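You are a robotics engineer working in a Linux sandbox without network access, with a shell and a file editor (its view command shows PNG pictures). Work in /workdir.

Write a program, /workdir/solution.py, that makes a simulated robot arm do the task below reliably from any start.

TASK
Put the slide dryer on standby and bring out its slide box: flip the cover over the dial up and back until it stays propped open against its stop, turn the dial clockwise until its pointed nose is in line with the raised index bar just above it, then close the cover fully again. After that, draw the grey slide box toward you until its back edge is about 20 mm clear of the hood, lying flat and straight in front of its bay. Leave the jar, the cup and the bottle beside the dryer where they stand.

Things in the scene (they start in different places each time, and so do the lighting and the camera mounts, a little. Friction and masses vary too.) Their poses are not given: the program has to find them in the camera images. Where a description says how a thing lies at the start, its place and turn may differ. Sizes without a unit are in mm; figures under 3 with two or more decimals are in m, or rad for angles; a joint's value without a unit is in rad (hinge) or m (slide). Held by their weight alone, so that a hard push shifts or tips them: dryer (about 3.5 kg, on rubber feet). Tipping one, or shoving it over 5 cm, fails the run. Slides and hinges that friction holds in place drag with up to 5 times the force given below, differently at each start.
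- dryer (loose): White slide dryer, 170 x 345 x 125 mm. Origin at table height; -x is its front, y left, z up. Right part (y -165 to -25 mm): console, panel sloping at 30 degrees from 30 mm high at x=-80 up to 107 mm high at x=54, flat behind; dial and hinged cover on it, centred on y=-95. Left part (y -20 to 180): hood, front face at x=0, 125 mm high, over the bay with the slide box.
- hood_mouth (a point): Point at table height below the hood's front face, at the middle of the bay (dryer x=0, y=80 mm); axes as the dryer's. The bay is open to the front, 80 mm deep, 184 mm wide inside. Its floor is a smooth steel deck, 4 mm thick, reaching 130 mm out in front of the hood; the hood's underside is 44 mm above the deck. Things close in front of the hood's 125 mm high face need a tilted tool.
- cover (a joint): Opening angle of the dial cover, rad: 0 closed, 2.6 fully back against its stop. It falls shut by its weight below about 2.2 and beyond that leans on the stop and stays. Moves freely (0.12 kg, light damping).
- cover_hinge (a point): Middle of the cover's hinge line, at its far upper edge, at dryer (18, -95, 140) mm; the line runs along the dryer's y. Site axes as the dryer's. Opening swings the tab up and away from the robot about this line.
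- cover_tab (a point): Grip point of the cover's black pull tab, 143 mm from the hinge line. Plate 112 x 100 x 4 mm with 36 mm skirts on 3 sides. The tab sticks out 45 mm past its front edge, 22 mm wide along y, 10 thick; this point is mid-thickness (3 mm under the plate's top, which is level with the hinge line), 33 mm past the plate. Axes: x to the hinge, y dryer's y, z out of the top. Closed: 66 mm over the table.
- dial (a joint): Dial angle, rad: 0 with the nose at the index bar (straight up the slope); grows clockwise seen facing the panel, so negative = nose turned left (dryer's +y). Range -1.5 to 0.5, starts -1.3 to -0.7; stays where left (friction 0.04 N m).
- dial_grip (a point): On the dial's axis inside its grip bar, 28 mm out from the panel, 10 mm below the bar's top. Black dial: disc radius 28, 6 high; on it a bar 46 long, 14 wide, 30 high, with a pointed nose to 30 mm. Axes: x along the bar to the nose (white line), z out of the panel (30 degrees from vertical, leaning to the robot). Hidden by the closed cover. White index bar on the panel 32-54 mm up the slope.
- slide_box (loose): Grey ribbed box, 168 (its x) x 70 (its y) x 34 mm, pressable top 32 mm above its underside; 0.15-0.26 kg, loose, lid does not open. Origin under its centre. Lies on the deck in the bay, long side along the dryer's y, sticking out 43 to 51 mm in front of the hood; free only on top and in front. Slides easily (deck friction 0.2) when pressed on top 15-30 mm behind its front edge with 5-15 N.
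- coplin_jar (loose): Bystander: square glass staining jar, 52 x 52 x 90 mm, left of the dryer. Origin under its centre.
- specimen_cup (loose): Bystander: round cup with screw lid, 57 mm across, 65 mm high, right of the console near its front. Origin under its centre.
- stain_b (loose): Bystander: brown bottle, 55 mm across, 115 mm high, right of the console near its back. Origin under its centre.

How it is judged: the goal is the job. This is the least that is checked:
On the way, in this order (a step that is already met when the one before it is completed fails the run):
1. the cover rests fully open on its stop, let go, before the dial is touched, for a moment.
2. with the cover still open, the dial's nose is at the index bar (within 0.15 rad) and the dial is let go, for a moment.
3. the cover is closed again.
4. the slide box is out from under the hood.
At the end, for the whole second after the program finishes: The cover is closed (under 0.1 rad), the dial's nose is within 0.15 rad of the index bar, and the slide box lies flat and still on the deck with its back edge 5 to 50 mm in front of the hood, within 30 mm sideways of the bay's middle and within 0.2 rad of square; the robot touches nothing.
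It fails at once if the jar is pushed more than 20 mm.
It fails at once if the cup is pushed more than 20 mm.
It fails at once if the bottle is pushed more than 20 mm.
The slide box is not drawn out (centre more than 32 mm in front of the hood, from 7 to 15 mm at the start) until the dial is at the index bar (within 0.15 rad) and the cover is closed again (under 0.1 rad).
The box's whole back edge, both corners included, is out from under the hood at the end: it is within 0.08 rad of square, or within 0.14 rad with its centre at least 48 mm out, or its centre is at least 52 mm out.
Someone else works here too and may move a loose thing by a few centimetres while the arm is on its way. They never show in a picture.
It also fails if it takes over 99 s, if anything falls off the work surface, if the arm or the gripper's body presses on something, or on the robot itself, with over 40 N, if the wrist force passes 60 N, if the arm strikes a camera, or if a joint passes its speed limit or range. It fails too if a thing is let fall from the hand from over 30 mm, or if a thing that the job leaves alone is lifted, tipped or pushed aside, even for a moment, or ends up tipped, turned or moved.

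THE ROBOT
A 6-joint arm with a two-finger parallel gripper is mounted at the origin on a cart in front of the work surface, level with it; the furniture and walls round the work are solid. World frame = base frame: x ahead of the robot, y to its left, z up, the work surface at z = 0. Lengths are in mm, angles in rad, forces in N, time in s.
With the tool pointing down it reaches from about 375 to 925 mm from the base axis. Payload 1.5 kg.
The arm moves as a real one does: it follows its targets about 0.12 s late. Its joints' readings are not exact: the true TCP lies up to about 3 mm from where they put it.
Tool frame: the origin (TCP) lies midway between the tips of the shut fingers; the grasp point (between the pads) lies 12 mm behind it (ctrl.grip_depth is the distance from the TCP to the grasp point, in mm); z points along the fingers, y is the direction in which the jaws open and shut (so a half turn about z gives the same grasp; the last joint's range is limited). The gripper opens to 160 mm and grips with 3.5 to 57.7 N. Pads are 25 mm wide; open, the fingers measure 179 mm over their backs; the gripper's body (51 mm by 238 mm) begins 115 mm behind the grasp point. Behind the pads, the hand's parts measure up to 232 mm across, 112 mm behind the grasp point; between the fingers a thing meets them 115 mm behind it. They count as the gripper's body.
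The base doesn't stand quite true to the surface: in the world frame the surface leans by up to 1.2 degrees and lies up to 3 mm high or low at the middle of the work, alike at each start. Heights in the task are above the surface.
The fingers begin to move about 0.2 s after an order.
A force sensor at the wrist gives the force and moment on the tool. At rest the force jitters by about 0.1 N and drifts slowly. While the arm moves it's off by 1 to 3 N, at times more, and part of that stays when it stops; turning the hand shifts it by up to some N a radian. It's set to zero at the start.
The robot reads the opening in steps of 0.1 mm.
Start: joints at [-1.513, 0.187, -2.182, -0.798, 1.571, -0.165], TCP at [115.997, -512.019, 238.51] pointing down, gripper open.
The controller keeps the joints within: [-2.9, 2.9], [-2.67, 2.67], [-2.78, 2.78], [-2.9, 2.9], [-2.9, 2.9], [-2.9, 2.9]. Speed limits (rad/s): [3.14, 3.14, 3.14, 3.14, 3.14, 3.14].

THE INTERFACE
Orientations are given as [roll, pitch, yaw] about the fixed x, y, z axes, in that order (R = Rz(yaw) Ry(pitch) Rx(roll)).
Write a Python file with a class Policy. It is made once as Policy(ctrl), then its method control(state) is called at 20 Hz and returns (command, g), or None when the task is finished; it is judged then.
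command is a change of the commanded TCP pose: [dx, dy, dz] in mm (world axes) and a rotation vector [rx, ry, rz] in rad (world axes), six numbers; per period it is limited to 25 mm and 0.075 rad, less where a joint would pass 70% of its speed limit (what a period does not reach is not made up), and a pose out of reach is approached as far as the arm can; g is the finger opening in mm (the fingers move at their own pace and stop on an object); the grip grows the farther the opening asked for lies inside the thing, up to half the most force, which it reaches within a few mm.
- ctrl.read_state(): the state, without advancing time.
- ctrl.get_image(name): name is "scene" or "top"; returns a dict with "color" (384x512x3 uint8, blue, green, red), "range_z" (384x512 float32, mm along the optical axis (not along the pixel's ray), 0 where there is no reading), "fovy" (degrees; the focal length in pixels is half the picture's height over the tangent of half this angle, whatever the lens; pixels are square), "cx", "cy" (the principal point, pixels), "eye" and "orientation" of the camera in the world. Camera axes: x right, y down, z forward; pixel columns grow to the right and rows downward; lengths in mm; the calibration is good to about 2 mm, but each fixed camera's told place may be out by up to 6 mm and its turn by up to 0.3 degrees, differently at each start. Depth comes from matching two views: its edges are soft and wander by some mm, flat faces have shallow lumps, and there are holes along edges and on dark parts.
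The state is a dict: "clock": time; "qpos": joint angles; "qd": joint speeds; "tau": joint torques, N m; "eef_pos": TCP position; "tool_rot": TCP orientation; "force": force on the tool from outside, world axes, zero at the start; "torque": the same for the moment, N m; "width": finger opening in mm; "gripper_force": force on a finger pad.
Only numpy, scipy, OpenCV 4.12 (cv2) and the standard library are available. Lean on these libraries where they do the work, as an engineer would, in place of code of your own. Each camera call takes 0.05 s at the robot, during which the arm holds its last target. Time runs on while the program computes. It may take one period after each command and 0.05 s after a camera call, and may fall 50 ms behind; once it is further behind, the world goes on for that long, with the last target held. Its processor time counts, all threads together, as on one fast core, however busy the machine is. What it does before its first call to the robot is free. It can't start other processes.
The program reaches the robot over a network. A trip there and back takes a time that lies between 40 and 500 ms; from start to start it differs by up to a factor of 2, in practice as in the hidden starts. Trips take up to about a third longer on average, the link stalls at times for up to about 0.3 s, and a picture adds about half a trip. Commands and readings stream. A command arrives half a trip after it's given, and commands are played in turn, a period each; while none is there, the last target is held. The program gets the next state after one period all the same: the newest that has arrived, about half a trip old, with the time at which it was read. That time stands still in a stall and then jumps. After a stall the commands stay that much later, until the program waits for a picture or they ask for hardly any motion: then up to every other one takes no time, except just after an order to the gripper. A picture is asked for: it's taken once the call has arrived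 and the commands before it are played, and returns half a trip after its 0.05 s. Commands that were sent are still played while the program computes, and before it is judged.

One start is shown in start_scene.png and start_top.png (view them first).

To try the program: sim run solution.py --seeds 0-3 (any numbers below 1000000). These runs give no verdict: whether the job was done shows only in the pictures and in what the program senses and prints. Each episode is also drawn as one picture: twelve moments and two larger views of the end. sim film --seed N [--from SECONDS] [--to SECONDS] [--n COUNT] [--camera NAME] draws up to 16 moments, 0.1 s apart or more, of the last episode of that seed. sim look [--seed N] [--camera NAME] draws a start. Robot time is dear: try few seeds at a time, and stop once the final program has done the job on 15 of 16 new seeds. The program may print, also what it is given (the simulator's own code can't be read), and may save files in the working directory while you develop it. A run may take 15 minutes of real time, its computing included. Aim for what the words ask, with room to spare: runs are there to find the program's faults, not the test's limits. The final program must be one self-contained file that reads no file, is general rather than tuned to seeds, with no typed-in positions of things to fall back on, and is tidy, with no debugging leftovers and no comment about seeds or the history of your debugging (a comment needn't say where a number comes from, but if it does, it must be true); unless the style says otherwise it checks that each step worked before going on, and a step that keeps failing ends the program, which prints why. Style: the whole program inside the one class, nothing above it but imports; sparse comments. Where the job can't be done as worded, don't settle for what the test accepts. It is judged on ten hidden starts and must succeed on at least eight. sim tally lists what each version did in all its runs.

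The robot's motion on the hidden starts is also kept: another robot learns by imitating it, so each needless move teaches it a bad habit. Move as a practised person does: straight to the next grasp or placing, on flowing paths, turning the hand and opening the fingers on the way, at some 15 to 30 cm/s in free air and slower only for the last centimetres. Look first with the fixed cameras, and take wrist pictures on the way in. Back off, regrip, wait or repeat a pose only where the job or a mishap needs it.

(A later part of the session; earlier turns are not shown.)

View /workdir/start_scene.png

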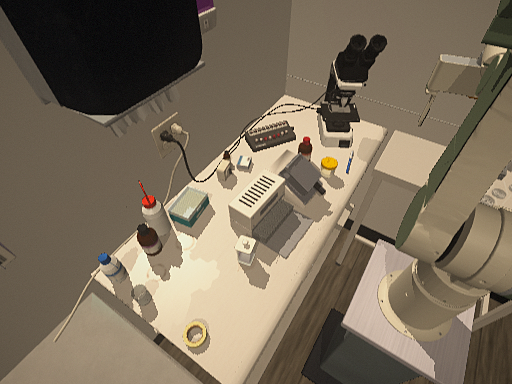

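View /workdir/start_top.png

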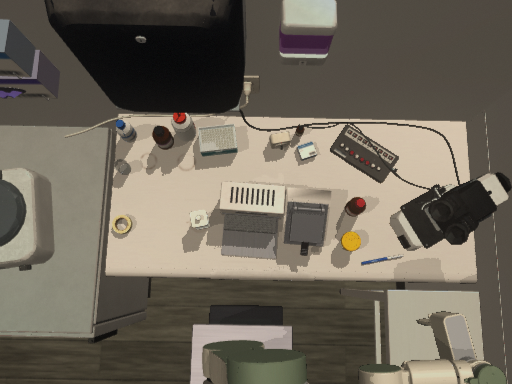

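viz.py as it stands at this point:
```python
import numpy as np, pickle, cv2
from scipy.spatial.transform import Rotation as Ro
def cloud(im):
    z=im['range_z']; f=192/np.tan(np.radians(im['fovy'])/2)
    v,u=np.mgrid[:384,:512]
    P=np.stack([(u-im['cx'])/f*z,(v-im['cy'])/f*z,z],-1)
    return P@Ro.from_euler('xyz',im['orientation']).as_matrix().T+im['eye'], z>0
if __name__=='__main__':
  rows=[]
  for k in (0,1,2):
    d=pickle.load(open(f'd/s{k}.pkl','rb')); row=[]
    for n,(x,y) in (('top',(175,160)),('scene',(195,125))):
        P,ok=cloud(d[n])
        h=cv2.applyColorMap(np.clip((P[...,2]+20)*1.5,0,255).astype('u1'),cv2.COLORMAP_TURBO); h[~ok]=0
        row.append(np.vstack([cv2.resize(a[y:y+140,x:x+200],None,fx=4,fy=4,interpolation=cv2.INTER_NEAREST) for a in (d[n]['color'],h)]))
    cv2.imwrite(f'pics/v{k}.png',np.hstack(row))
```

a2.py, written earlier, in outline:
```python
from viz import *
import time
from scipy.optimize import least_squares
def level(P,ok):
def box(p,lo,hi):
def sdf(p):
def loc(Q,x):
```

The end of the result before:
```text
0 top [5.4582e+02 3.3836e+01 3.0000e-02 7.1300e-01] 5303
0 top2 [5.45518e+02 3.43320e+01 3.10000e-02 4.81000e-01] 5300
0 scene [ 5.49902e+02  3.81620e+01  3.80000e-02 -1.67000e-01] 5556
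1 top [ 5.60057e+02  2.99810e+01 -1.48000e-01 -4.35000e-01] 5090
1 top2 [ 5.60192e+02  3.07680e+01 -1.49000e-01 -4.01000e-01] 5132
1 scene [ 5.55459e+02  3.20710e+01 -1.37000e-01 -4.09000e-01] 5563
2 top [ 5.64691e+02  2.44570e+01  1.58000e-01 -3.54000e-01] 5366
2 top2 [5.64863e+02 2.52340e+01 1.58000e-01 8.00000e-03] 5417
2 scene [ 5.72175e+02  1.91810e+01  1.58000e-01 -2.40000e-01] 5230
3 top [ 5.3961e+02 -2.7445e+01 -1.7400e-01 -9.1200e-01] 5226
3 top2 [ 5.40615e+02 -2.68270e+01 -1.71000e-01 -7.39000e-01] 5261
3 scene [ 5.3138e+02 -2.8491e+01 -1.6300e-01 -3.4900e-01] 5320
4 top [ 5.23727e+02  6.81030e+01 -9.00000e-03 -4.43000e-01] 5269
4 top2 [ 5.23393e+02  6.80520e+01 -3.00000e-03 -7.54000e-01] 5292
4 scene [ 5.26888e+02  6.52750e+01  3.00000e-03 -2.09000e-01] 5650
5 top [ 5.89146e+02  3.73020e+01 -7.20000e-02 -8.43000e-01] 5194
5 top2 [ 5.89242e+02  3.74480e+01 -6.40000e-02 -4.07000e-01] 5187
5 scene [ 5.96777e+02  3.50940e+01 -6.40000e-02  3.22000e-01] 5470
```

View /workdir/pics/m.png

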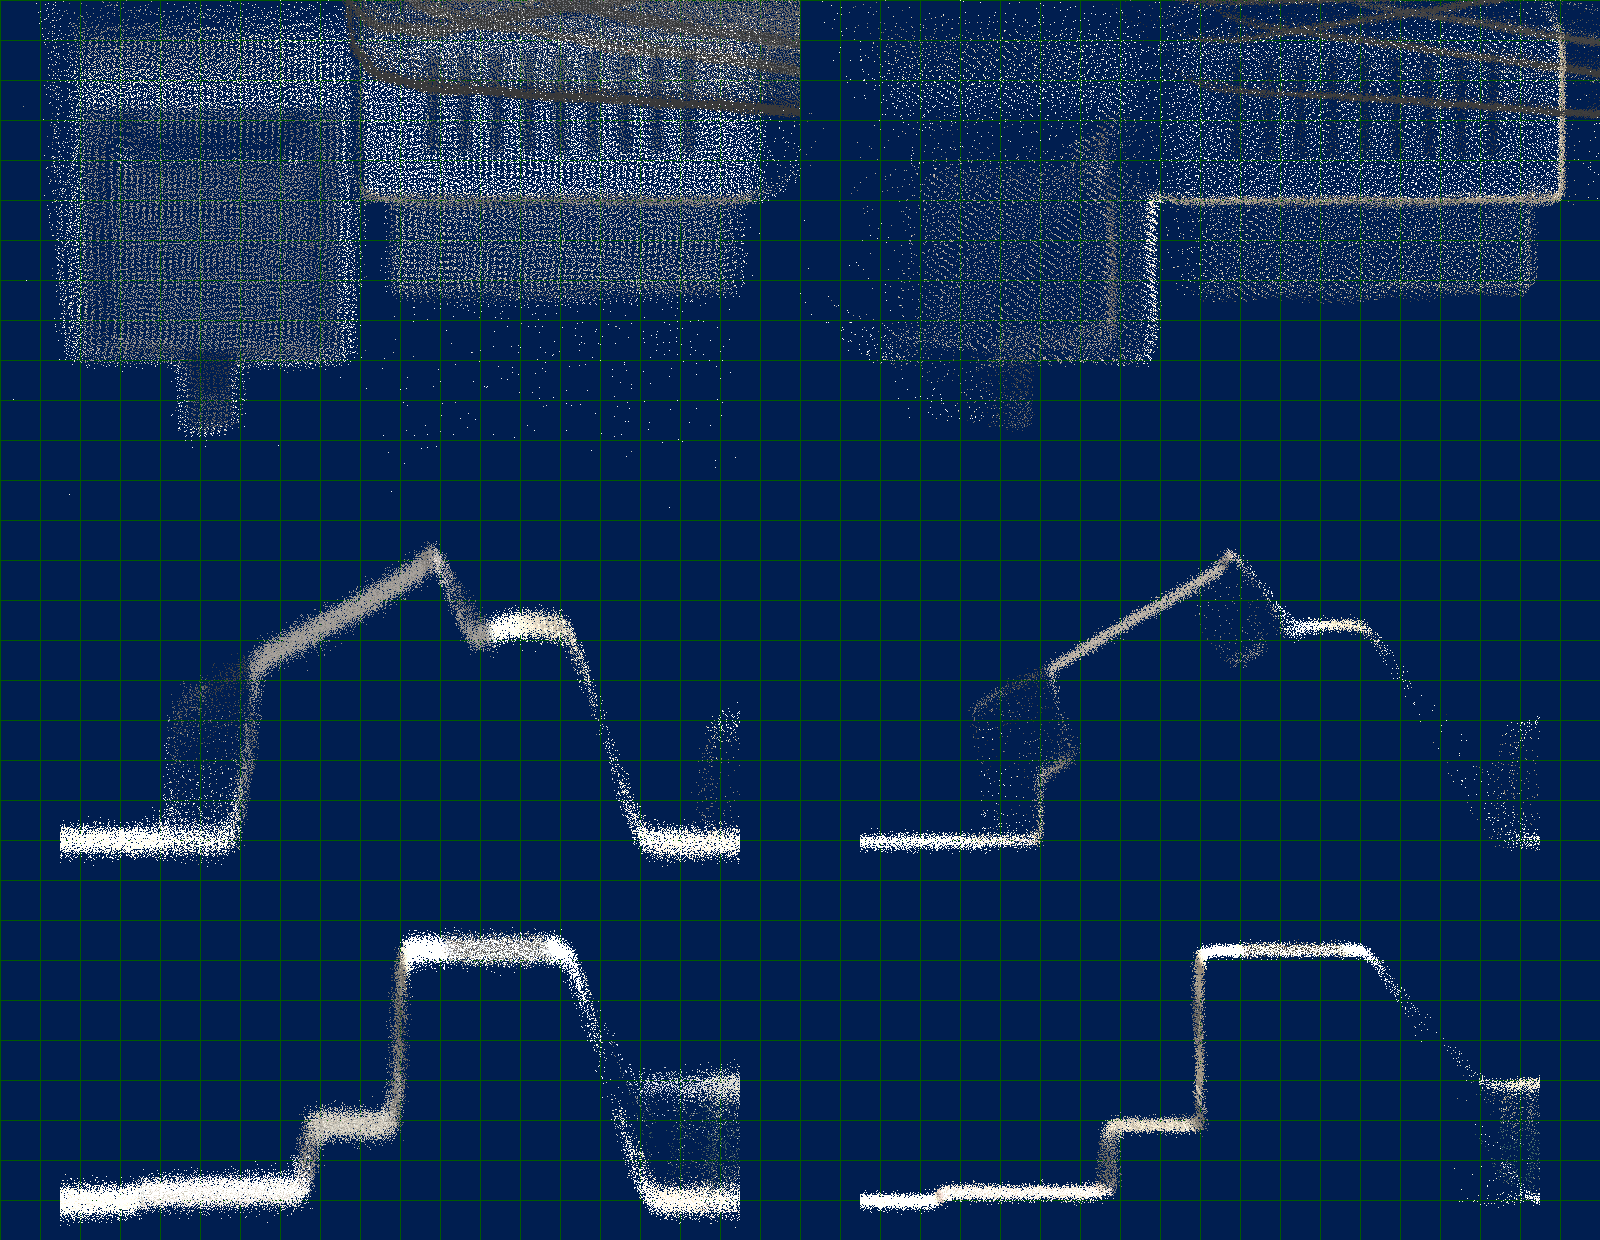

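```bash
cd /workdir; cat > a3.py <<'E'
from viz import *
d=pickle.load(open(f'd/s0.pkl','rb'))
ims=[]
for i,j,oi,oj in((0,2,300,100),(1,2,800,100)):
  im=np.zeros((700,800,3),'u1')+np.array([120,60,0],'u1'); im[699-np.arange(0,700,50)]=(0,120,0); im[:,::50]=(0,120,0)
  for n in('top','scene'):
    P,ok=cloud(d[n]); A=P[ok]; C=d[n]['color'][ok]
    m=(abs(A[:,1])<800)&(A[:,0]<1100)
    A=A[m];C=C[m]
    u=((A[:,i]+oi)/2).astype(int); v=699-((A[:,j]+oj)/2).astype(int); m=(u>=0)&(u<800)&(v>=0)&(v<700)
    im[v[m],u[m]]=C[m]
  ims.append(im)
cv2.imwrite('pics/m.png',np.hstack(ims))
E
python a3.py
cat > e1.py <<'E'
import numpy as np, pickle, os
from scipy.spatial.transform import Rotation as Ro
class Policy:
    def __init__(s, ctrl):
        s.c=ctrl; st=ctrl.read_state(); s.st=st
        s.p=st['eef_pos'].copy(); s.R=Ro.from_euler('xyz',st['tool_rot']); s.g=160; s.log=[]; s.ims=[]
        s.gen=s.run()
    def control(s,st):
        s.st=st; r=next(s.gen,None); s.log.append((st,s.p.copy(),s.R.as_rotvec(),s.g)); 
        if r is None: pickle.dump((s.log,s.ims),open('/workdir/d/e%d.pkl'%len([f for f in os.listdir('/workdir/d') if f[0]=='e']),'wb'))
        return r
    def step(s,p,R):
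        c=np.r_[p-s.p,(R*s.R.inv()).as_rotvec()]; s.p=p; s.R=R; return c,s.g
    def move(s,p,R,T):
        p0=s.p; R0=s.R; r=(R*R0.inv()).as_rotvec(); n=int(T*20)
        for i in range(1,n+1):
            t=i/n; t=t*t*(3-2*t); yield s.step(p0+(np.array(p)-p0)*t,Ro.from_rotvec(r*t)*R0)
    def hold(s,T):
        for i in range(int(T*20)): yield s.step(s.p,s.R)
    def snap(s):
        s.ims.append((s.st,{n:s.c.get_image(n) for n in('top','scene')}))
    def run(s):
        T=lambda t,y=0: Ro.from_euler('xyz',[np.pi,-np.radians(t),y])
        s.snap(); s.g=60
        yield from s.move([430,-70,170],T(0),2.8)
        yield from s.hold(1); s.snap()
        yield from s.move([400,-70,140],T(25),1)
        yield from s.hold(1); s.snap()
        s.g=20
        yield from s.move([480,-70,180],T(30)*Ro.from_rotvec([0,0,-1.]),1.5)
        yield from s.hold(1); s.snap()
        s.g=0
        yield from s.move([480,110,130],T(25),1.5)
        yield from s.hold(1); s.snap()
E
sim run e1.py --seeds 0-2
```

View /workdir/pics/m.png

```text
seed 0: ran (14.18 s)
  peaks (forces smoothed over 0.04 s; joint_speed as a share of its limit): {'wrist_N': 2.69, 'joint_speed': 0.66}
seed 1: ran (14.44 s)
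  peaks (forces smoothed over 0.04 s; joint_speed as a share of its limit): {'wrist_N': 2.98, 'joint_speed': 0.66}
seed 2: ran (13.57 s)
  peaks (forces smoothed over 0.04 s; joint_speed as a share of its limit): {'wrist_N': 2.7, 'joint_speed': 0.67}
seed 0 drawn, picture: /workdir/pics/film_9_0.png
seed 1 drawn, picture: /workdir/pics/film_9_1.png
seed 2 drawn, picture: /workdir/pics/film_9_2.png
3 run
```

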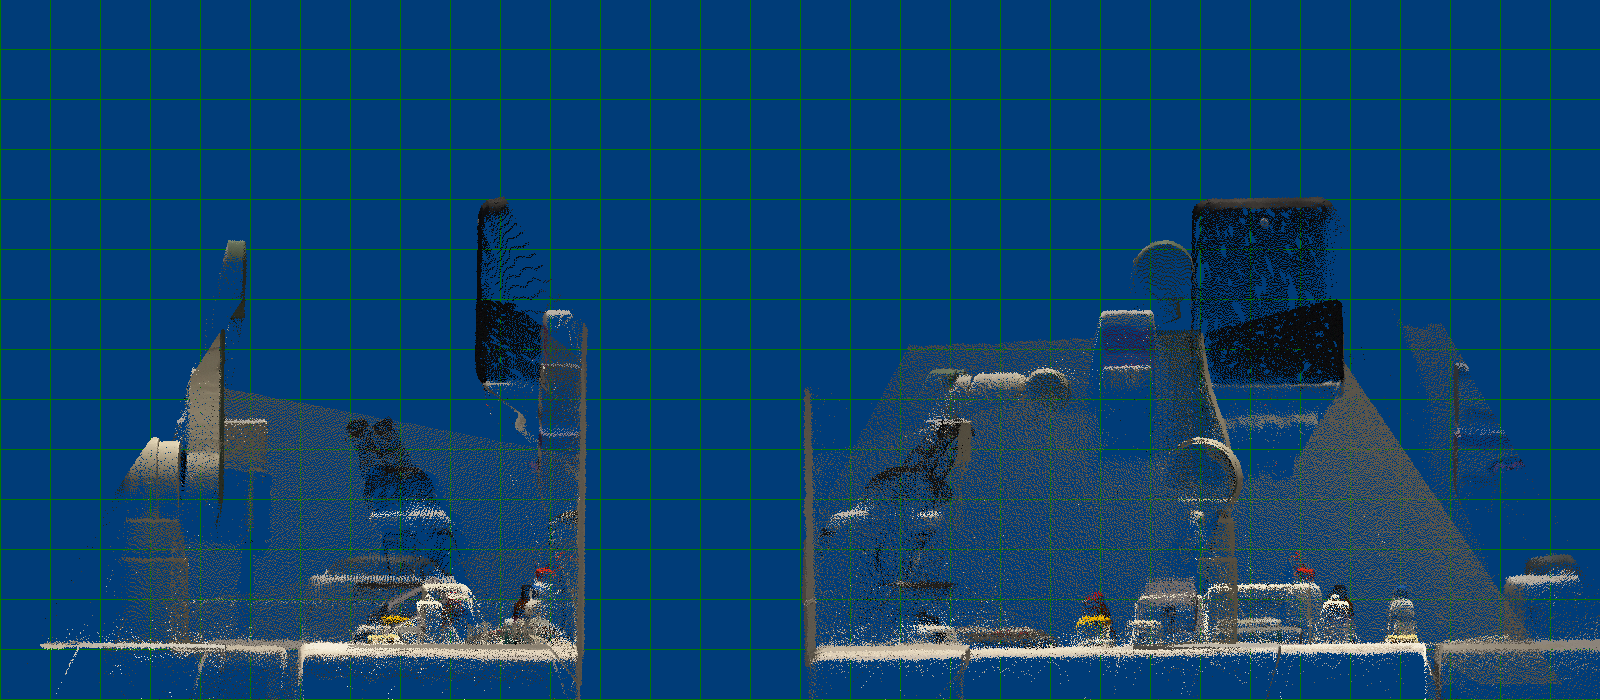

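```bash
cd /workdir; cat > a4.py <<'E'
from viz import *
np.set_printoptions(suppress=True,precision=3,linewidth=200)
log,ims=pickle.load(open('d/e0.pkl','rb'))
for st,p,r,g in log[::4]:
    print(round(st['clock'],2),p.round(1),(st['eef_pos']-p).round(1),(Ro.from_euler('xyz',st['tool_rot'])*Ro.from_rotvec(r).inv()).as_rotvec(),st['qpos'].round(2),st['force'].round(1),g,round(st['width'],1))
rows=[]
for st,d in ims[1:]:
    rows.append(np.vstack([cv2.resize(d[n]['color'][y:y+200,x:x+200],None,fx=2.4,fy=2.4,interpolation=cv2.INTER_CUBIC) for n,(x,y) in (('top',(170,130)),('scene',(200,60)))]))
cv2.imwrite('pics/m.png',np.hstack(rows))
E
python a4.py
```

View /workdir/pics/m.png

View /workdir/pics/film_9_0.png

```text
0.0 [ 115.9 -505.7  233.6] [-0.3 -0.4  0.1] [ 0.     0.    -0.001] [-1.51  0.19 -2.19 -0.79  1.57 -0.17] [0. 0. 0.] 60 160.0
0.58 [ 122.7 -496.3  232.2] [-7.1 -9.8  1.5] [ 0.    0.   -0.03] [-1.51  0.19 -2.19 -0.79  1.57 -0.17] [-0.2 -0.1 -0.5] 60 160.0
0.77 [ 137.4 -476.   229.3] [-18.7 -29.4   6.8] [-0.008 -0.    -0.079] [-1.51  0.18 -2.2  -0.8   1.57 -0.17] [-1.2 -0.7  0.6] 60 148.9
0.97 [ 158.6 -446.5  225. ] [-30.3 -47.   10.3] [-0.011 -0.001 -0.13 ] [-1.49  0.16 -2.23 -0.82  1.57 -0.19] [-1.7 -1.3 -0.5] 60 109.6
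1.18 [ 185.  -410.   219.6] [-37.1 -57.5  12.3] [-0.012 -0.002 -0.161] [-1.44  0.13 -2.29 -0.84  1.57 -0.23] [-0.3 -0.4 -0.2] 60 66.3
1.38 [ 215.1 -368.1  213.5] [-43.3 -66.3  13.9] [-0.012 -0.004 -0.188] [-1.38  0.09 -2.36 -0.88  1.57 -0.27] [-0.2  0.8 -0.2] 60 60.1
1.57 [ 247.7 -323.   206.9] [-48.7 -74.   15.3] [-0.011 -0.006 -0.211] [-1.3   0.05 -2.42 -0.91  1.57 -0.31] [-1.   0.1 -0.2] 60 60.0
1.77 [ 281.2 -276.4  200.1] [-50.9 -77.2  16. ] [-0.011 -0.008 -0.221] [-1.2   0.02 -2.49 -0.95  1.57 -0.34] [-1.1  0.7 -0.4] 60 60.0
1.98 [ 314.5 -230.3  193.4] [-51.  -77.4  16.3] [-0.01  -0.01  -0.221] [-1.08  0.   -2.55 -0.99  1.57 -0.36] [-0.9 -0.7 -0.2] 60 60.0
2.17 [ 346.  -186.5  187. ] [-50.2 -76.7  16.7] [-0.009 -0.012 -0.218] [-0.95  0.   -2.58 -1.02  1.58 -0.37] [-1.4 -0.  -0.4] 60 60.0
2.38 [ 374.4 -147.1  181.3] [-44.6 -69.1  15.8] [-0.008 -0.014 -0.194] [-0.8   0.02 -2.6  -1.07  1.58 -0.37] [-1.9 -0.3 -0.2] 60 60.0
2.58 [ 398.4 -113.9  176.4] [-37.9 -57.9  13.5] [-0.004 -0.014 -0.161] [-0.67  0.06 -2.6  -1.11  1.58 -0.37] [-1.4  0.1 -0.5] 60 60.0
2.77 [416.5 -88.7 172.7] [-30.6 -47.8  12. ] [-0.003 -0.015 -0.13 ] [-0.56  0.11 -2.59 -1.13  1.58 -0.37] [-0.7  0.1 -1.2] 60 60.0
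2.98 [427.4 -73.6 170.5] [-19.3 -31.8   9.6] [-0.002 -0.015 -0.082] [-0.46  0.15 -2.56 -1.15  1.58 -0.37] [-1.3 -0.8 -0.1] 60 60.0
3.17 [430. -70. 170.] [ -7.6 -15.8   7.1] [-0.002 -0.015 -0.032] [-0.4   0.18 -2.54 -1.16  1.57 -0.37] [-1.5 -0.3 -0.5] 60 60.0
3.38 [430. -70. 170.] [-0.4 -6.6  5.2] [-0.002 -0.014 -0.003] [-0.38  0.19 -2.53 -1.16  1.57 -0.38] [-1.4 -0.6 -0.4] 60 60.0
3.58 [430. -70. 170.] [ 0.2 -6.1  5. ] [-0.002 -0.014 -0.   ] [-0.38  0.19 -2.53 -1.16  1.57 -0.38] [-1.8 -0.7 -0.2] 60 60.0
3.78 [430. -70. 170.] [ 0.3 -6.1  4.9] [-0.002 -0.014 -0.   ] [-0.38  0.2  -2.53 -1.16  1.57 -0.38] [-1.8 -0.9 -0.4] 60 60.0
3.98 [430. -70. 170.] [ 0.3 -6.1  4.9] [-0.002 -0.014 -0.   ] [-0.38  0.2  -2.53 -1.16  1.57 -0.38] [-1.7 -0.7 -0.2] 60 60.0
4.17 [429.8 -70.  169.8] [ 0.6 -6.   5.1] [-0.002 -0.011 -0.   ] [-0.38  0.2  -2.53 -1.16  1.57 -0.38] [-1.8 -0.6 -0.2] 60 60.0
4.77 [425.3 -70.  165.3] [ 5.2 -6.   9.7] [-0.003  0.053  0.   ] [-0.38  0.2  -2.53 -1.17  1.57 -0.38] [-2.1 -0.8 -0.8] 60 60.0
4.97 [417.2 -70.  157.2] [13.9 -6.1 17.5] [-0.006  0.122  0.003] [-0.39  0.22 -2.57 -1.28  1.59 -0.39] [-0.9 -0.9 -0.2] 60 60.0
5.18 [408.5 -70.  148.5] [15.8 -6.4 19. ] [-0.007  0.142  0.002] [-0.42  0.33 -2.71 -1.62  1.63 -0.42] [-1.7 -1.5 -0.3] 60 60.0
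5.37 [401.8 -70.  141.8] [27.5 -9.2 18.3] [0.001 0.153 0.001] [-0.45  0.49 -2.78 -1.93  1.68 -0.44] [-2.3 -0.1 -0.5] 60 60.0
5.58 [400. -70. 140.] [ 53.8 -17.4  17.7] [0.001 0.079 0.002] [-0.48  0.67 -2.77 -2.19  1.73 -0.45] [-1.3 -0.8 -0.3] 60 60.0
5.77 [400. -70. 140.] [ 61.7 -20.1  11.3] [0.004 0.037 0.002] [-0.49  0.77 -2.77 -2.33  1.76 -0.46] [-1.3 -0.8 -1.3] 60 60.0
5.98 [400. -70. 140.] [ 62.5 -19.8  14.1] [0.003 0.027 0.003] [-0.49  0.78 -2.78 -2.35  1.76 -0.46] [-1.4 -0.7 -0.4] 60 60.0
6.17 [400. -70. 140.] [ 61.8 -19.6  14.5] [0.004 0.028 0.003] [-0.49  0.78 -2.78 -2.35  1.76 -0.46] [-1.5 -0.5 -0.7] 60 60.0
6.38 [400. -70. 140.] [ 61.4 -19.6  14.4] [0.004 0.028 0.002] [-0.49  0.78 -2.78 -2.35  1.76 -0.46] [-1.2 -0.5 -0.9] 60 60.0
6.58 [400.3 -70.  140.1] [ 61.  -19.6  14.2] [ 0.006  0.029 -0.001] [-0.49  0.78 -2.78 -2.35  1.76 -0.46] [-1.1 -0.5 -0.6] 20 60.0
7.19 [405.9 -70.  143. ] [ 55.1 -19.4  11. ] [ 0.038  0.036 -0.063] [-0.49  0.78 -2.78 -2.35  1.76 -0.46] [-1.2 -0.4 -0.6] 20 60.0
7.39 [417.3 -70.  148.6] [ 46.3 -19.8   6.2] [ 0.082  0.046 -0.152] [-0.49  0.77 -2.77 -2.33  1.76 -0.5 ] [-1.7 -0.6 -0.3] 20 48.9
7.58 [432. -70. 156.] [ 40.8 -19.7   3.7] [ 0.111  0.051 -0.218] [-0.47  0.75 -2.75 -2.3   1.75 -0.6 ] [-1.  -0.8 -1.2] 20 21.5
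7.8 [448. -70. 164.] [ 39.7 -19.6   3.3] [ 0.112  0.05  -0.232] [-0.46  0.72 -2.71 -2.26  1.74 -0.76] [-1.4 -0.7 -0.7] 20 20.0
7.99 [462.7 -70.  171.4] [ 39.9 -19.4   3.4] [ 0.106  0.048 -0.231] [-0.44  0.7  -2.68 -2.22  1.74 -0.93] [-2.2 -1.8 -0.9] 20 20.0
8.19 [474.1 -70.  177. ] [ 43.1 -19.4   4.9] [ 0.083  0.043 -0.196] [-0.43  0.68 -2.64 -2.19  1.74 -1.1 ] [-1.4 -1.1 -0.5] 20 20.0
8.39 [479.7 -70.  179.9] [ 50.1 -19.5   8.4] [ 0.039  0.034 -0.119] [-0.42  0.66 -2.61 -2.16  1.74 -1.24] [-1.3 -1.8 -0.2] 20 20.0
8.59 [480. -70. 180.] [ 57.9 -19.6  12.3] [-0.006  0.025 -0.034] [-0.41  0.66 -2.59 -2.15  1.74 -1.34] [-1.1 -1.9 -1. ] 20 20.0
8.8 [480. -70. 180.] [ 60.2 -19.5  13.4] [-0.018  0.022 -0.012] [-0.41  0.66 -2.58 -2.14  1.74 -1.36] [-1.  -1.9 -0.7] 20 20.0
8.99 [480. -70. 180.] [ 60.7 -19.4  13.6] [-0.019  0.021 -0.011] [-0.41  0.66 -2.58 -2.14  1.74 -1.36] [-1.3 -1.9 -0.5] 20 20.0
9.2 [480. -70. 180.] [ 60.9 -19.4  13.8] [-0.019  0.021 -0.011] [-0.41  0.66 -2.58 -2.14  1.74 -1.36] [-1.4 -2.  -0.7] 20 20.0
9.39 [480. -70. 180.] [ 61.  -19.4  13.9] [-0.019  0.021 -0.011] [-0.41  0.66 -2.58 -2.14  1.74 -1.36] [-1.5 -1.8 -0.6] 20 20.0
10.03 [480.  -65.  178.6] [ 61.  -24.5  15.3] [-0.032  0.019  0.014] [-0.41  0.66 -2.58 -2.14  1.74 -1.36] [-1.4 -2.  -0.8] 0 20.0
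10.23 [480.  -45.2 173.1] [ 61.3 -42.3  20.6] [-0.074  0.012  0.098] [-0.4   0.66 -2.58 -2.14  1.74 -1.34] [-1.8 -2.4 -0.5] 0 20.0
10.43 [480.  -15.1 164.8] [ 61.9 -57.9  25.3] [-0.112  0.006  0.175] [-0.37  0.67 -2.58 -2.15  1.72 -1.23] [-1.  -2.2 -0.4] 0 1.1
10.62 [480.  20. 155.] [ 61.8 -65.8  27.3] [-0.128  0.006  0.219] [-0.3   0.69 -2.58 -2.17  1.69 -1.02] [-0.6 -2.5 -0.3] 0 0.5
10.82 [480.   55.1 145.2] [ 61.4 -66.6  27.5] [-0.127  0.007  0.23 ] [-0.22  0.71 -2.58 -2.17  1.65 -0.77] [-1.6 -2.5 -0.9] 0 0.5
11.03 [480.   85.2 136.9] [ 61.5 -59.3  25.7] [-0.104  0.01   0.2  ] [-0.13  0.72 -2.56 -2.16  1.61 -0.49] [-1.2 -1.6 -0.5] 0 0.5
11.23 [480.  105.  131.4] [ 61.4 -46.8  22.3] [-0.069  0.016  0.144] [-0.06  0.74 -2.55 -2.14  1.59 -0.25] [-1.7  0.1 -0.6] 0 0.5
11.43 [480. 110. 130.] [ 61.3 -28.3  17.2] [-0.021  0.024  0.056] [-0.01  0.75 -2.53 -2.12  1.58 -0.07] [-1.1 -0.5 -1.5] 0 0.5
11.62 [480. 110. 130.] [ 61.2 -18.8  14.5] [0.004 0.028 0.01 ] [ 0.01  0.75 -2.52 -2.11  1.58 -0.  ] [-1.6 -0.3 -0.3] 0 0.5
11.82 [480. 110. 130.] [ 61.1 -19.   14.2] [0.006 0.029 0.003] [ 0.01  0.75 -2.52 -2.11  1.57  0.01] [-1.1 -0.7 -0.4] 0 0.5
12.03 [480. 110. 130.] [ 61.  -19.2  14. ] [0.005 0.029 0.003] [ 0.01  0.75 -2.52 -2.11  1.57  0.01] [-1.  -0.9 -0.8] 0 0.5
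12.22 [480. 110. 130.] [ 61.  -19.2  13.9] [0.005 0.029 0.003] [ 0.01  0.75 -2.52 -2.11  1.57  0.01] [-1.3 -0.5 -0.7] 0 0.5
12.43 [480. 110. 130.] [ 61.  -19.2  13.9] [0.005 0.029 0.003] [ 0.01  0.75 -2.52 -2.11  1.57  0.01] [-1.1 -0.5 -0.9] 0 0.5
```

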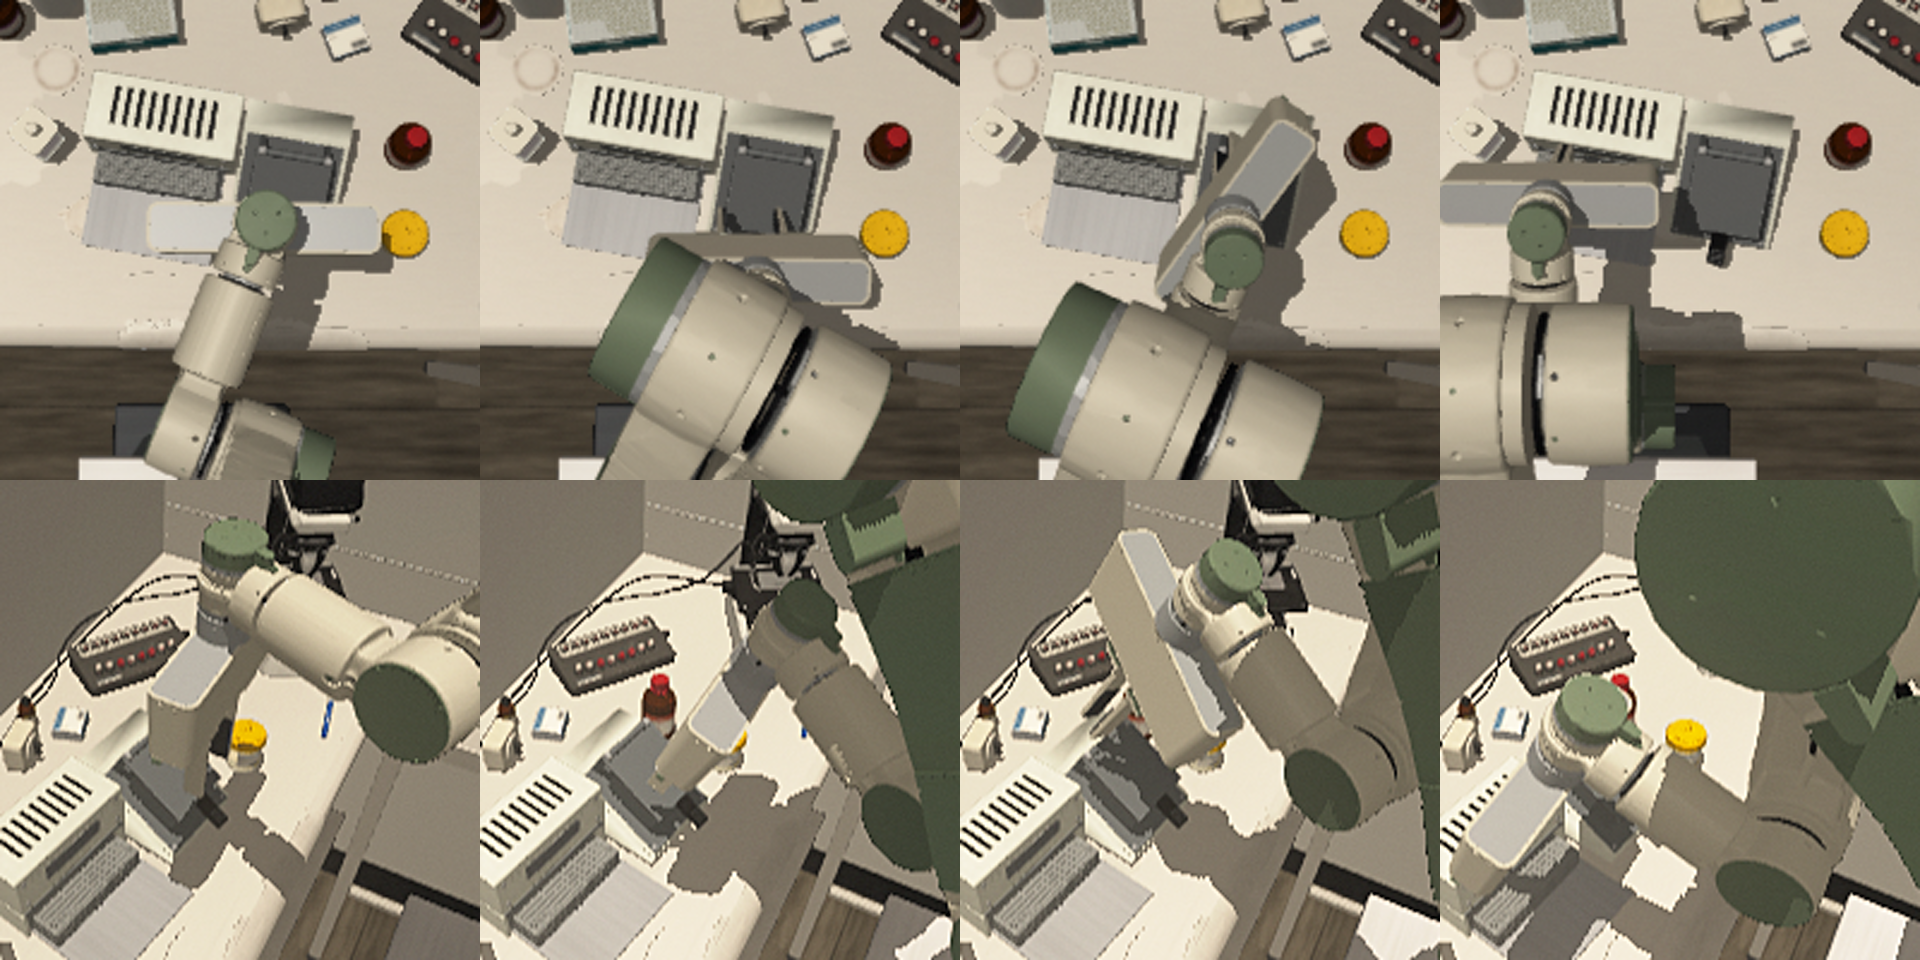

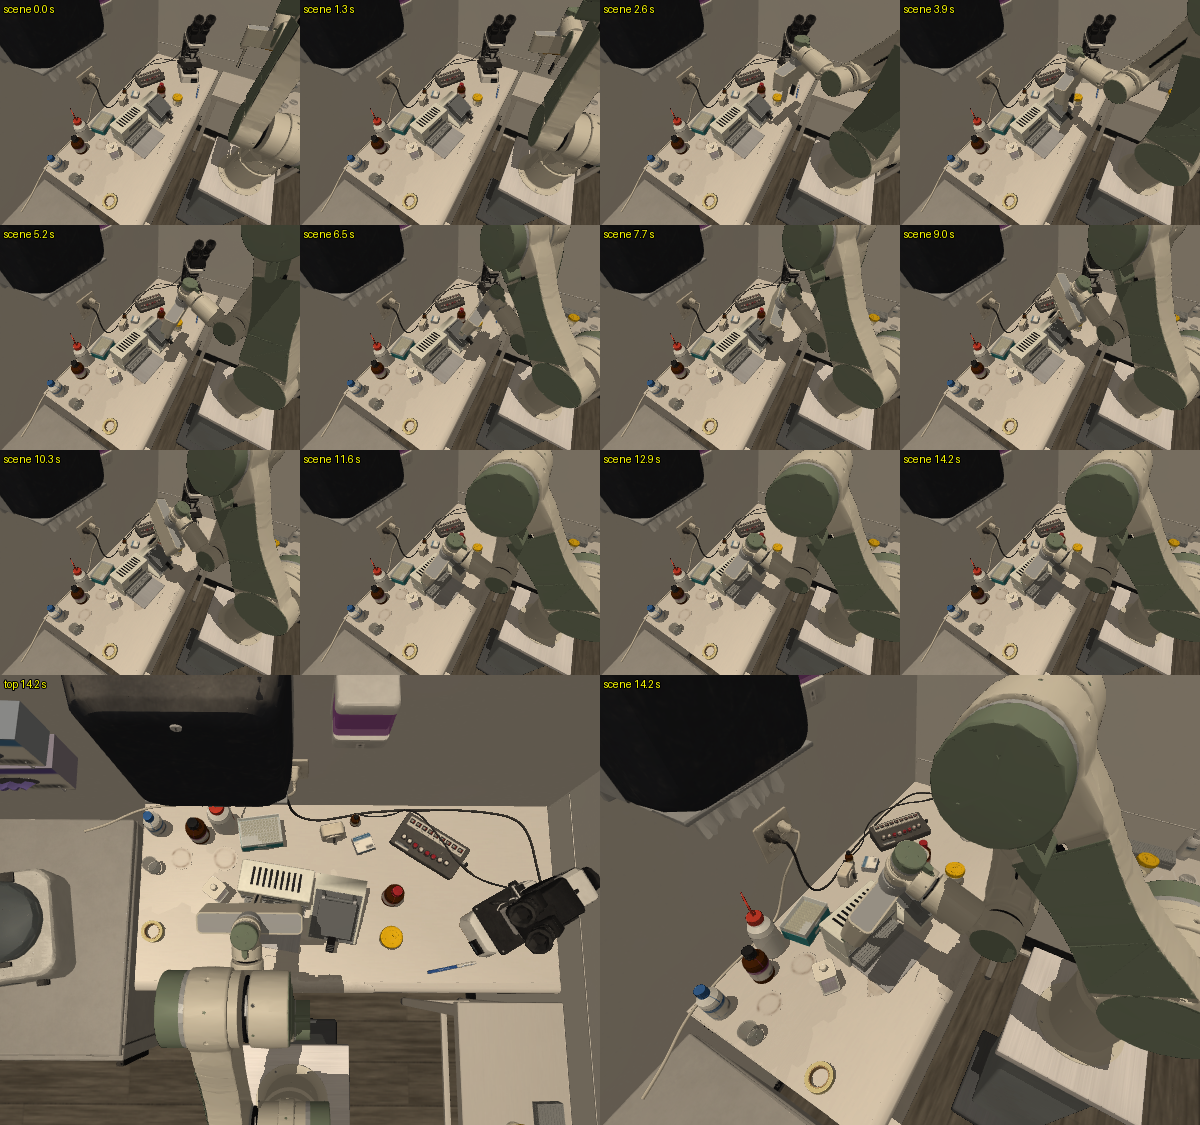

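```bash
cd /workdir; cat > kin.py <<'E'
import numpy as np, pickle
from scipy.spatial.transform import Rotation as Ro
from scipy.optimize import least_squares
np.set_printoptions(suppress=True,precision=3,linewidth=200)
def fk(q,k,full=False):
    q=np.atleast_2d(q); n=len(q)
    rv=lambda a,v:Ro.from_rotvec(np.outer(a,v))
    R=rv(q[:,0],[0,0,1]); p=R.apply([k[6],k[3],k[0]]); ps=[p]
    R=R*rv(q[:,1],[0,1,0]); p=p+R.apply([0,0,k[1]]); ps.append(p)
    R=R*rv(q[:,2],[0,-1,0]); p=p+R.apply([k[7],0,k[2]]); ps.append(p)
    R=R*rv(q[:,3],[0,1,0]); p=p+R.apply([0,0,k[4]]); ps.append(p)
    R=R*rv(q[:,4]-np.pi/2,[0,0,S5]); p=p+R.apply([k[5],0,0])
    R=R*rv(q[:,5],[S6,0,0])*Ro.from_matrix([[0,0,1],[0,-1,0],[1,0,0]])
    return (p,R,ps) if full else (p,R)
S5=S6=1
if __name__=='__main__':
  log,_=pickle.load(open('d/e0.pkl','rb'))
  q=np.array([l[0]['qpos'] for l in log]);P=np.array([l[0]['eef_pos'] for l in log]);R=Ro.from_euler('xyz',[l[0]['tool_rot'] for l in log])
  for S5 in(1,-1):
    for S6 in(1,-1):
      r=least_squares(lambda k:(fk(q,k)[0]-P).ravel(),[200,600,500,100,100,300,0,0])
      print(S5,S6,r.x,abs(r.fun).max(),(fk(q,r.x)[1]*R.inv()).magnitude().max())
  print([ (l[0]['clock'],l[0]['eef_pos']-l[1]) for l in log[:14]])
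E
python kin.py
```

```text
1 1 [339.56 420.47 333.94  86.33 206.47 275.17   0.     0.  ] 8.242295734817162e-13 1.137865448044443e-15
1 -1 [339.56 420.47 333.94  86.33 206.47 275.17   0.     0.  ] 8.242295734817162e-13 2.724781866705283
-1 1 [-165.593  623.807  311.783  105.627  320.821  -28.557  -92.599   33.318] 41.22127792107278 0.3867259317942234
-1 -1 [-165.593  623.807  311.783  105.627  320.821  -28.557  -92.599   33.318] 41.22127792107278 2.731098392164462
[(0.0, array([-0.297, -0.412,  0.06 ])), (0.425, array([-1.17 , -1.615,  0.288])), (0.4833, array([-2.601, -3.602,  0.578])), (0.5167, array([-4.577, -6.337,  0.974])), (0.5833, array([-7.071, -9.775,  1.511])), (0.6167, array([-10.056, -13.921,   2.259])), (0.675, array([-12.935, -19.05 ,   3.795])), (0.7167, array([-16.027, -24.491,   5.377])), (0.7667, array([-18.746, -29.371,   6.806])), (0.825, array([-20.829, -32.936,   7.725])), (0.8667, array([-23.661, -37.129,   8.441])), (0.9167, array([-26.864, -41.818,   9.218])), (0.9667, array([-30.306, -46.984,  10.335])), (1.025, array([-31.904, -50.25 ,  11.225]))]
```

```bash
cd /workdir; cat > a5.py <<'E'
from viz import *
ims=[]
for n in('top','scene'):
  acc=[]
  for e in range(3):
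    log,I=pickle.load(open(f'd/e{e}.pkl','rb'))
    for st,d in I[1:]:
        P,ok=cloud(d[n]); l=(P[ok]-st['eef_pos'])@Ro.from_euler('xyz',st['tool_rot']).as_matrix()
        m=(abs(l[:,0])<70)&(abs(l[:,1])<150)&(l[:,2]<5)&(l[:,2]>-360)
        if e==0: acc.append(np.c_[l[m],d[n]['color'][ok][m]])
  A=np.vstack(acc); A[:,2]*=-1
  def draw(A,i,j,W,H,oi,oj):
        im=np.zeros((H,W,3),'u1')+np.array([80,30,0],'u1'); u=((A[:,i]+oi)*2).astype(int); v=H-1-((A[:,j]+oj)*2).astype(int); m=(u>=0)&(u<W)&(v>=0)&(v<H)
        im[H-1-np.arange(0,H,40)]=(0,90,0); im[:,::40]=(0,90,0)
        im[v[m],u[m]]=np.clip(A[m,3:]+70,0,255); return im
  ims.append(np.hstack([draw(A,1,2,640,720,160,0),draw(A,0,2,320,720,80,0),draw(A[(A[:,2]>125)&(A[:,2]<215)],0,1,320,720,80,180)]))
cv2.imwrite('pics/m.png',np.vstack(ims))
rows=[]
for e in range(3):
    log,I=pickle.load(open(f'd/e{e}.pkl','rb'))
    rows.append(np.hstack([cv2.absdiff(I[0][1]['top']['color'],I[k][1]['top']['color']) for k in(1,4)]))
cv2.imwrite('pics/m2.png',np.vstack(rows))
E
python a5.py
```

View /workdir/pics/m.png

View /workdir/pics/m2.png

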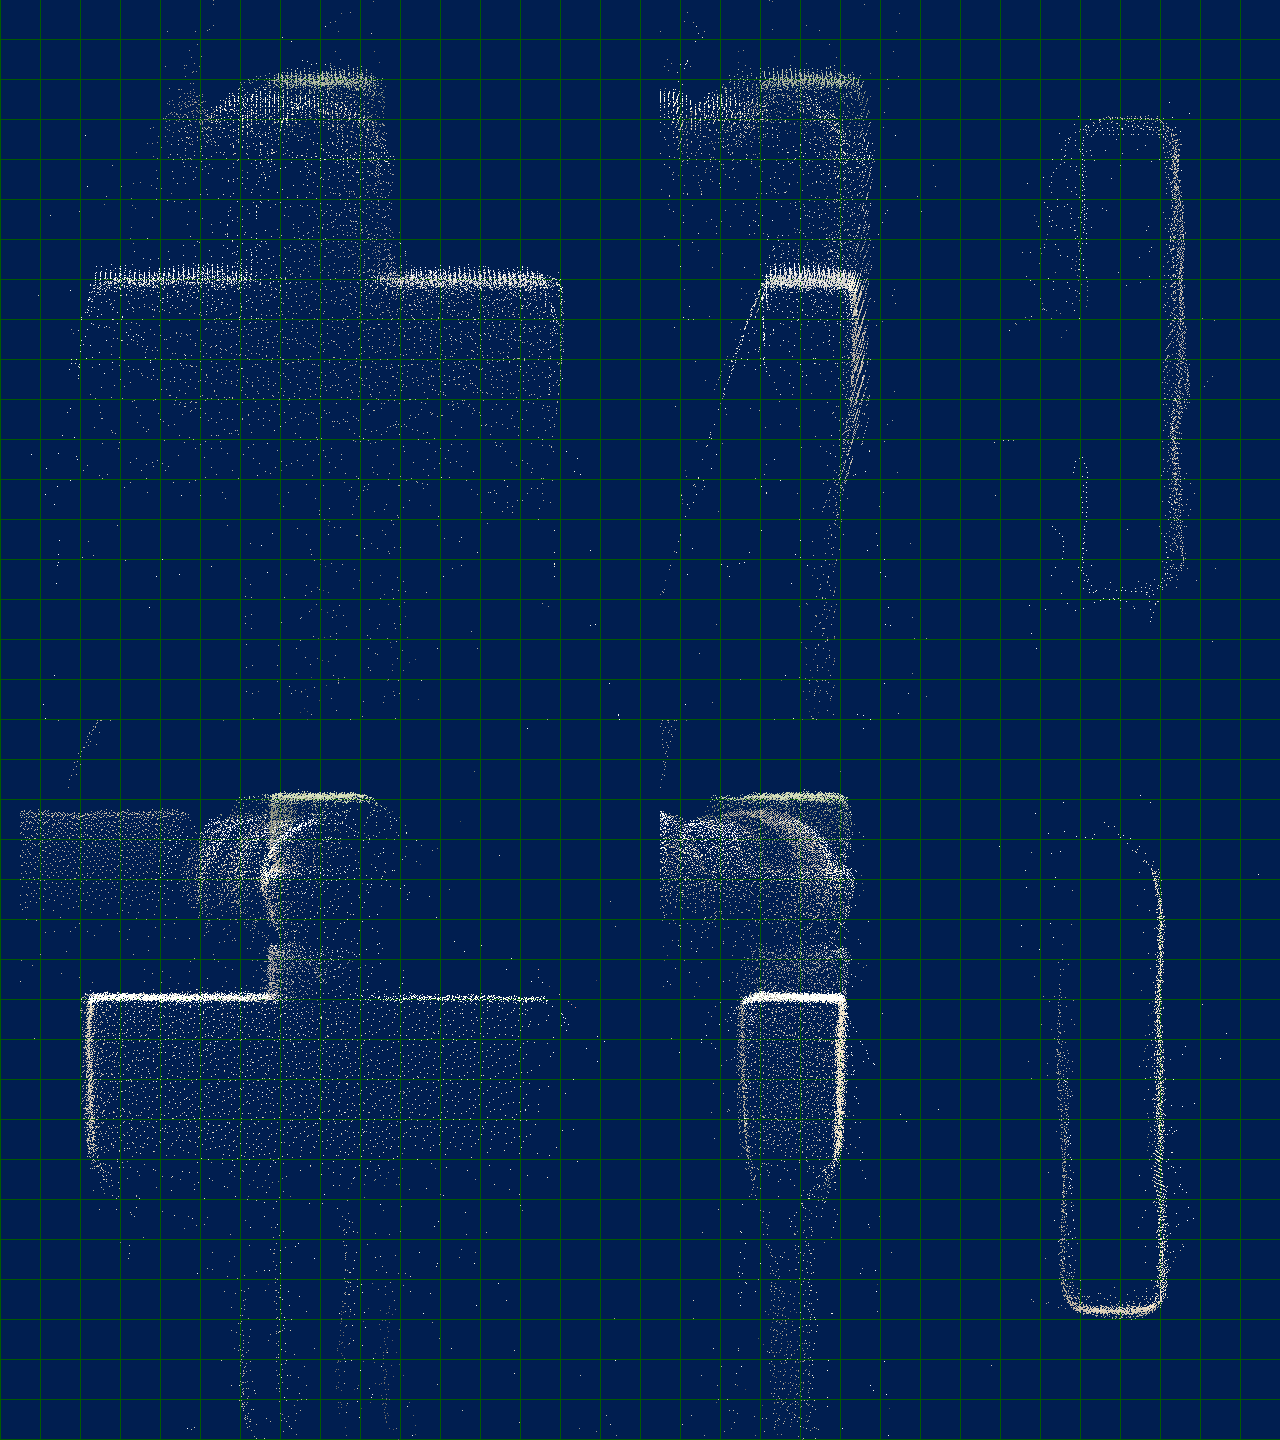

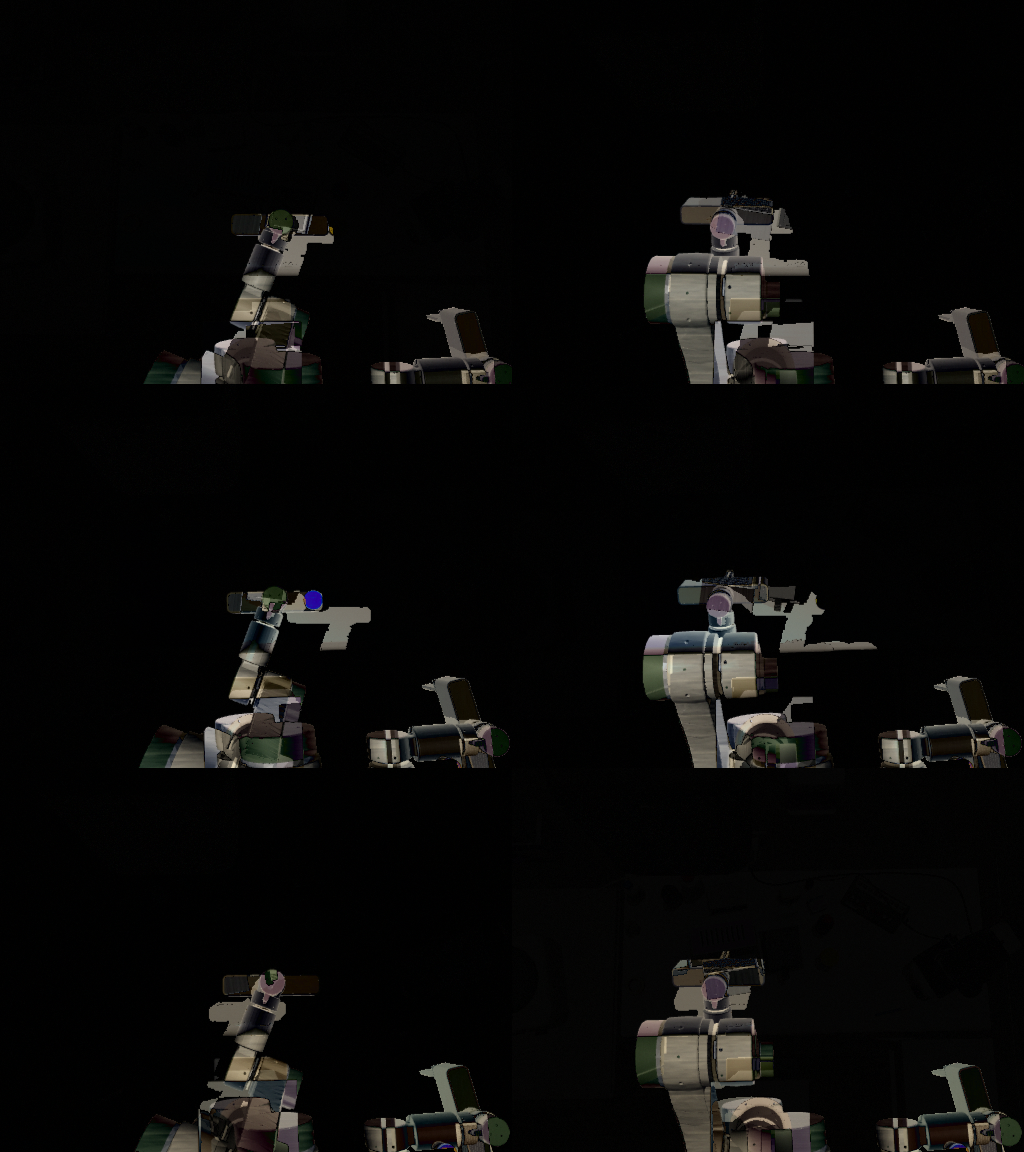

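```bash
cd /workdir; cat > a6.py <<'E'
from a2 import *
np.set_printoptions(suppress=True,precision=2,linewidth=200)
def hand(p):
    r=np.maximum(abs(p[:,:2])-[25.5-12,119-12],0)
    a=np.linalg.norm(r,axis=1)+np.minimum((abs(p[:,:2])-[13.5,107]).max(1),0)-12
    q=np.c_[a,abs(p[:,2]+173)-47]
    return np.linalg.norm(np.maximum(q,0),axis=1)+np.minimum(q.max(1),0)
S=[(545.8,33.8,.03),(560,30,-.148),(564.7,24.5,.158)]
for e in range(3):
  log,I=pickle.load(open(f'd/e{e}.pkl','rb'))
  ref={}
  for j,(st,d) in enumerate(I):
    out=[]
    for n in('top','scene'):
        P,ok=cloud(d[n])
        if j==0:
            ref[n]=level(P,ok)
            if n=='top':
                Q=(P[ok]-ref[n][1])@ref[n][0]
                x00=max([np.r_[s,0] for s in S],key=lambda x:((abs(sdf(loc(Q,x)))<4)&(Q[:,2]>15)).sum())
        R,o=ref[n]; Q=(P[ok]-o)@R
        x0=x00.copy()
        for it in range(3):
            l=loc(Q,x0); m=(l[:,2]>15)&(abs(sdf(l))<(15,8,6)[it])
            x0=least_squares(lambda x:sdf(loc(Q[m],x)),x0,loss='cauchy',f_scale=2,x_scale=[1,1,.01,1]).x
        tab=R@(Ro.from_rotvec([0,0,x0[2]]).apply([-104,-95,66])+x0[[0,1,3]])+o
        t=np.zeros(3)
        if j:
            Rt=Ro.from_euler('xyz',st['tool_rot']).as_matrix(); l=(P[ok]-st['eef_pos'])@Rt
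            for th in(14,7,5):
                u=l-t@Rt; m=(abs(hand(u))<th)&(u[:,2]<-145)&((abs(u[:,1])>35)|(u[:,2]>-210))
                t=least_squares(lambda t:hand(l[m]-t@Rt),t,loss='cauchy',f_scale=1.5).x
        out+=[n,round(x0[2],3),tab,t,tab-t]
    print(e,j,*out,'diff',out[4]-out[9])
E
python a6.py
```

```text
0 0 top -0.179 [427.95 -63.82  68.  ] [0. 0. 0.] [427.95 -63.82  68.  ] scene -0.163 [ 414.4  -105.86   66.22] [0. 0. 0.] [ 414.4  -105.86   66.22] diff [13.55 42.04  1.78]
0 1 top -0.18 [426.57 -69.66  68.46] [8.36 1.9  2.44] [418.21 -71.55  66.03] scene -0.168 [ 413.83 -104.65   66.45] [-2.93 -3.85  0.82] [ 416.76 -100.8    65.63] diff [ 1.46 29.25  0.39]
0 2 top -0.181 [428.28 -62.77  68.49] [3.49 6.14 1.51] [424.79 -68.91  66.97] scene -0.168 [ 413.3  -104.85   66.48] [-4.96 -3.46 -1.05] [ 418.25 -101.39   67.53] diff [ 6.53 32.48 -0.56]
0 3 top -0.192 [425.91 -62.33  68.91] [ 2.2   0.21 -0.05] [423.7  -62.54  68.96] scene -0.164 [ 413.97 -105.01   66.23] [-2.67 -4.89  0.28] [ 416.64 -100.12   65.95] diff [ 7.06 37.58  3.01]
0 4 top -0.171 [428.12 -63.56  68.02] [4.08 4.1  1.95] [424.04 -67.66  66.07] scene -0.18 [420.77 -61.16  67.37] [-0.98 -4.42  1.33] [421.75 -56.73  66.04] diff [  2.29 -10.92   0.04]
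1 0 top -0.148 [444.02 -49.67  65.78] [0. 0. 0.] [444.02 -49.67  65.78] scene -0.139 [440.05 -48.09  60.41] [0. 0. 0.] [440.05 -48.09  60.41] diff [ 3.97 -1.58  5.37]
1 1 top -0.14 [445.1  -50.71  66.  ] [ 9.63 -1.87  0.74] [435.47 -48.84  65.26] scene -0.137 [439.92 -48.1   60.35] [-0.17  1.39 -5.82] [440.1  -49.49  66.17] diff [-4.63  0.66 -0.91]
1 2 top -0.147 [444.09 -49.09  65.88] [ 5.17  1.77 -0.85] [438.92 -50.86  66.73] scene -0.138 [439.78 -48.14  60.43] [-1.82  1.2  -7.4 ] [441.6  -49.35  67.83] diff [-2.68 -1.51 -1.1 ]
1 3 top -0.141 [444.69 -51.78  65.78] [ 2.58  1.05 -0.35] [442.1  -52.83  66.13] scene -0.138 [439.95 -48.49  60.39] [ 0.06  1.38 -6.23] [439.89 -49.87  66.63] diff [ 2.21 -2.96 -0.5 ]
1 4 top -0.147 [444.2  -49.42  66.68] [4.79 3.47 0.48] [439.42 -52.88  66.19] scene -0.138 [440.66 -47.87  60.77] [ 0.06  1.56 -5.21] [440.6  -49.43  65.98] diff [-1.19 -3.46  0.21]
2 0 top 0.16 [477.81 -87.13  59.15] [0. 0. 0.] [477.81 -87.13  59.15] scene 0.158 [485.09 -91.75  63.84] [0. 0. 0.] [485.09 -91.75  63.84] diff [-7.28  4.62 -4.69]
2 1 top 0.152 [476.48 -85.74  58.84] [ 0.39  2.47 -4.85] [476.09 -88.22  63.69] scene 0.159 [485.43 -92.12  63.72] [ 4.5  -1.06 -3.15] [480.93 -91.06  66.88] diff [-4.84  2.85 -3.18]
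2 2 top 0.154 [477.42 -86.34  59.27] [-2.64 14.67 -5.63] [ 480.06 -101.01   64.9 ] scene 0.154 [484.56 -91.63  63.68] [ 3.74 -1.08 -4.29] [480.82 -90.55  67.97] diff [ -0.75 -10.47  -3.06]
2 3 top 0.152 [477.76 -86.09  59.18] [-4.85  5.74 -6.51] [482.61 -91.84  65.69] scene 0.156 [485.01 -91.14  63.89] [ 4.9  -1.19 -3.03] [480.11 -89.95  66.91] diff [ 2.5  -1.89 -1.22]
2 4 top 0.161 [478.05 -88.6   58.93] [-2.56  9.16 -4.63] [480.61 -97.75  63.57] scene 0.153 [484.45 -90.74  63.87] [ 5.23 -2.41 -1.88] [479.22 -88.32  65.75] diff [ 1.39 -9.43 -2.18]
```

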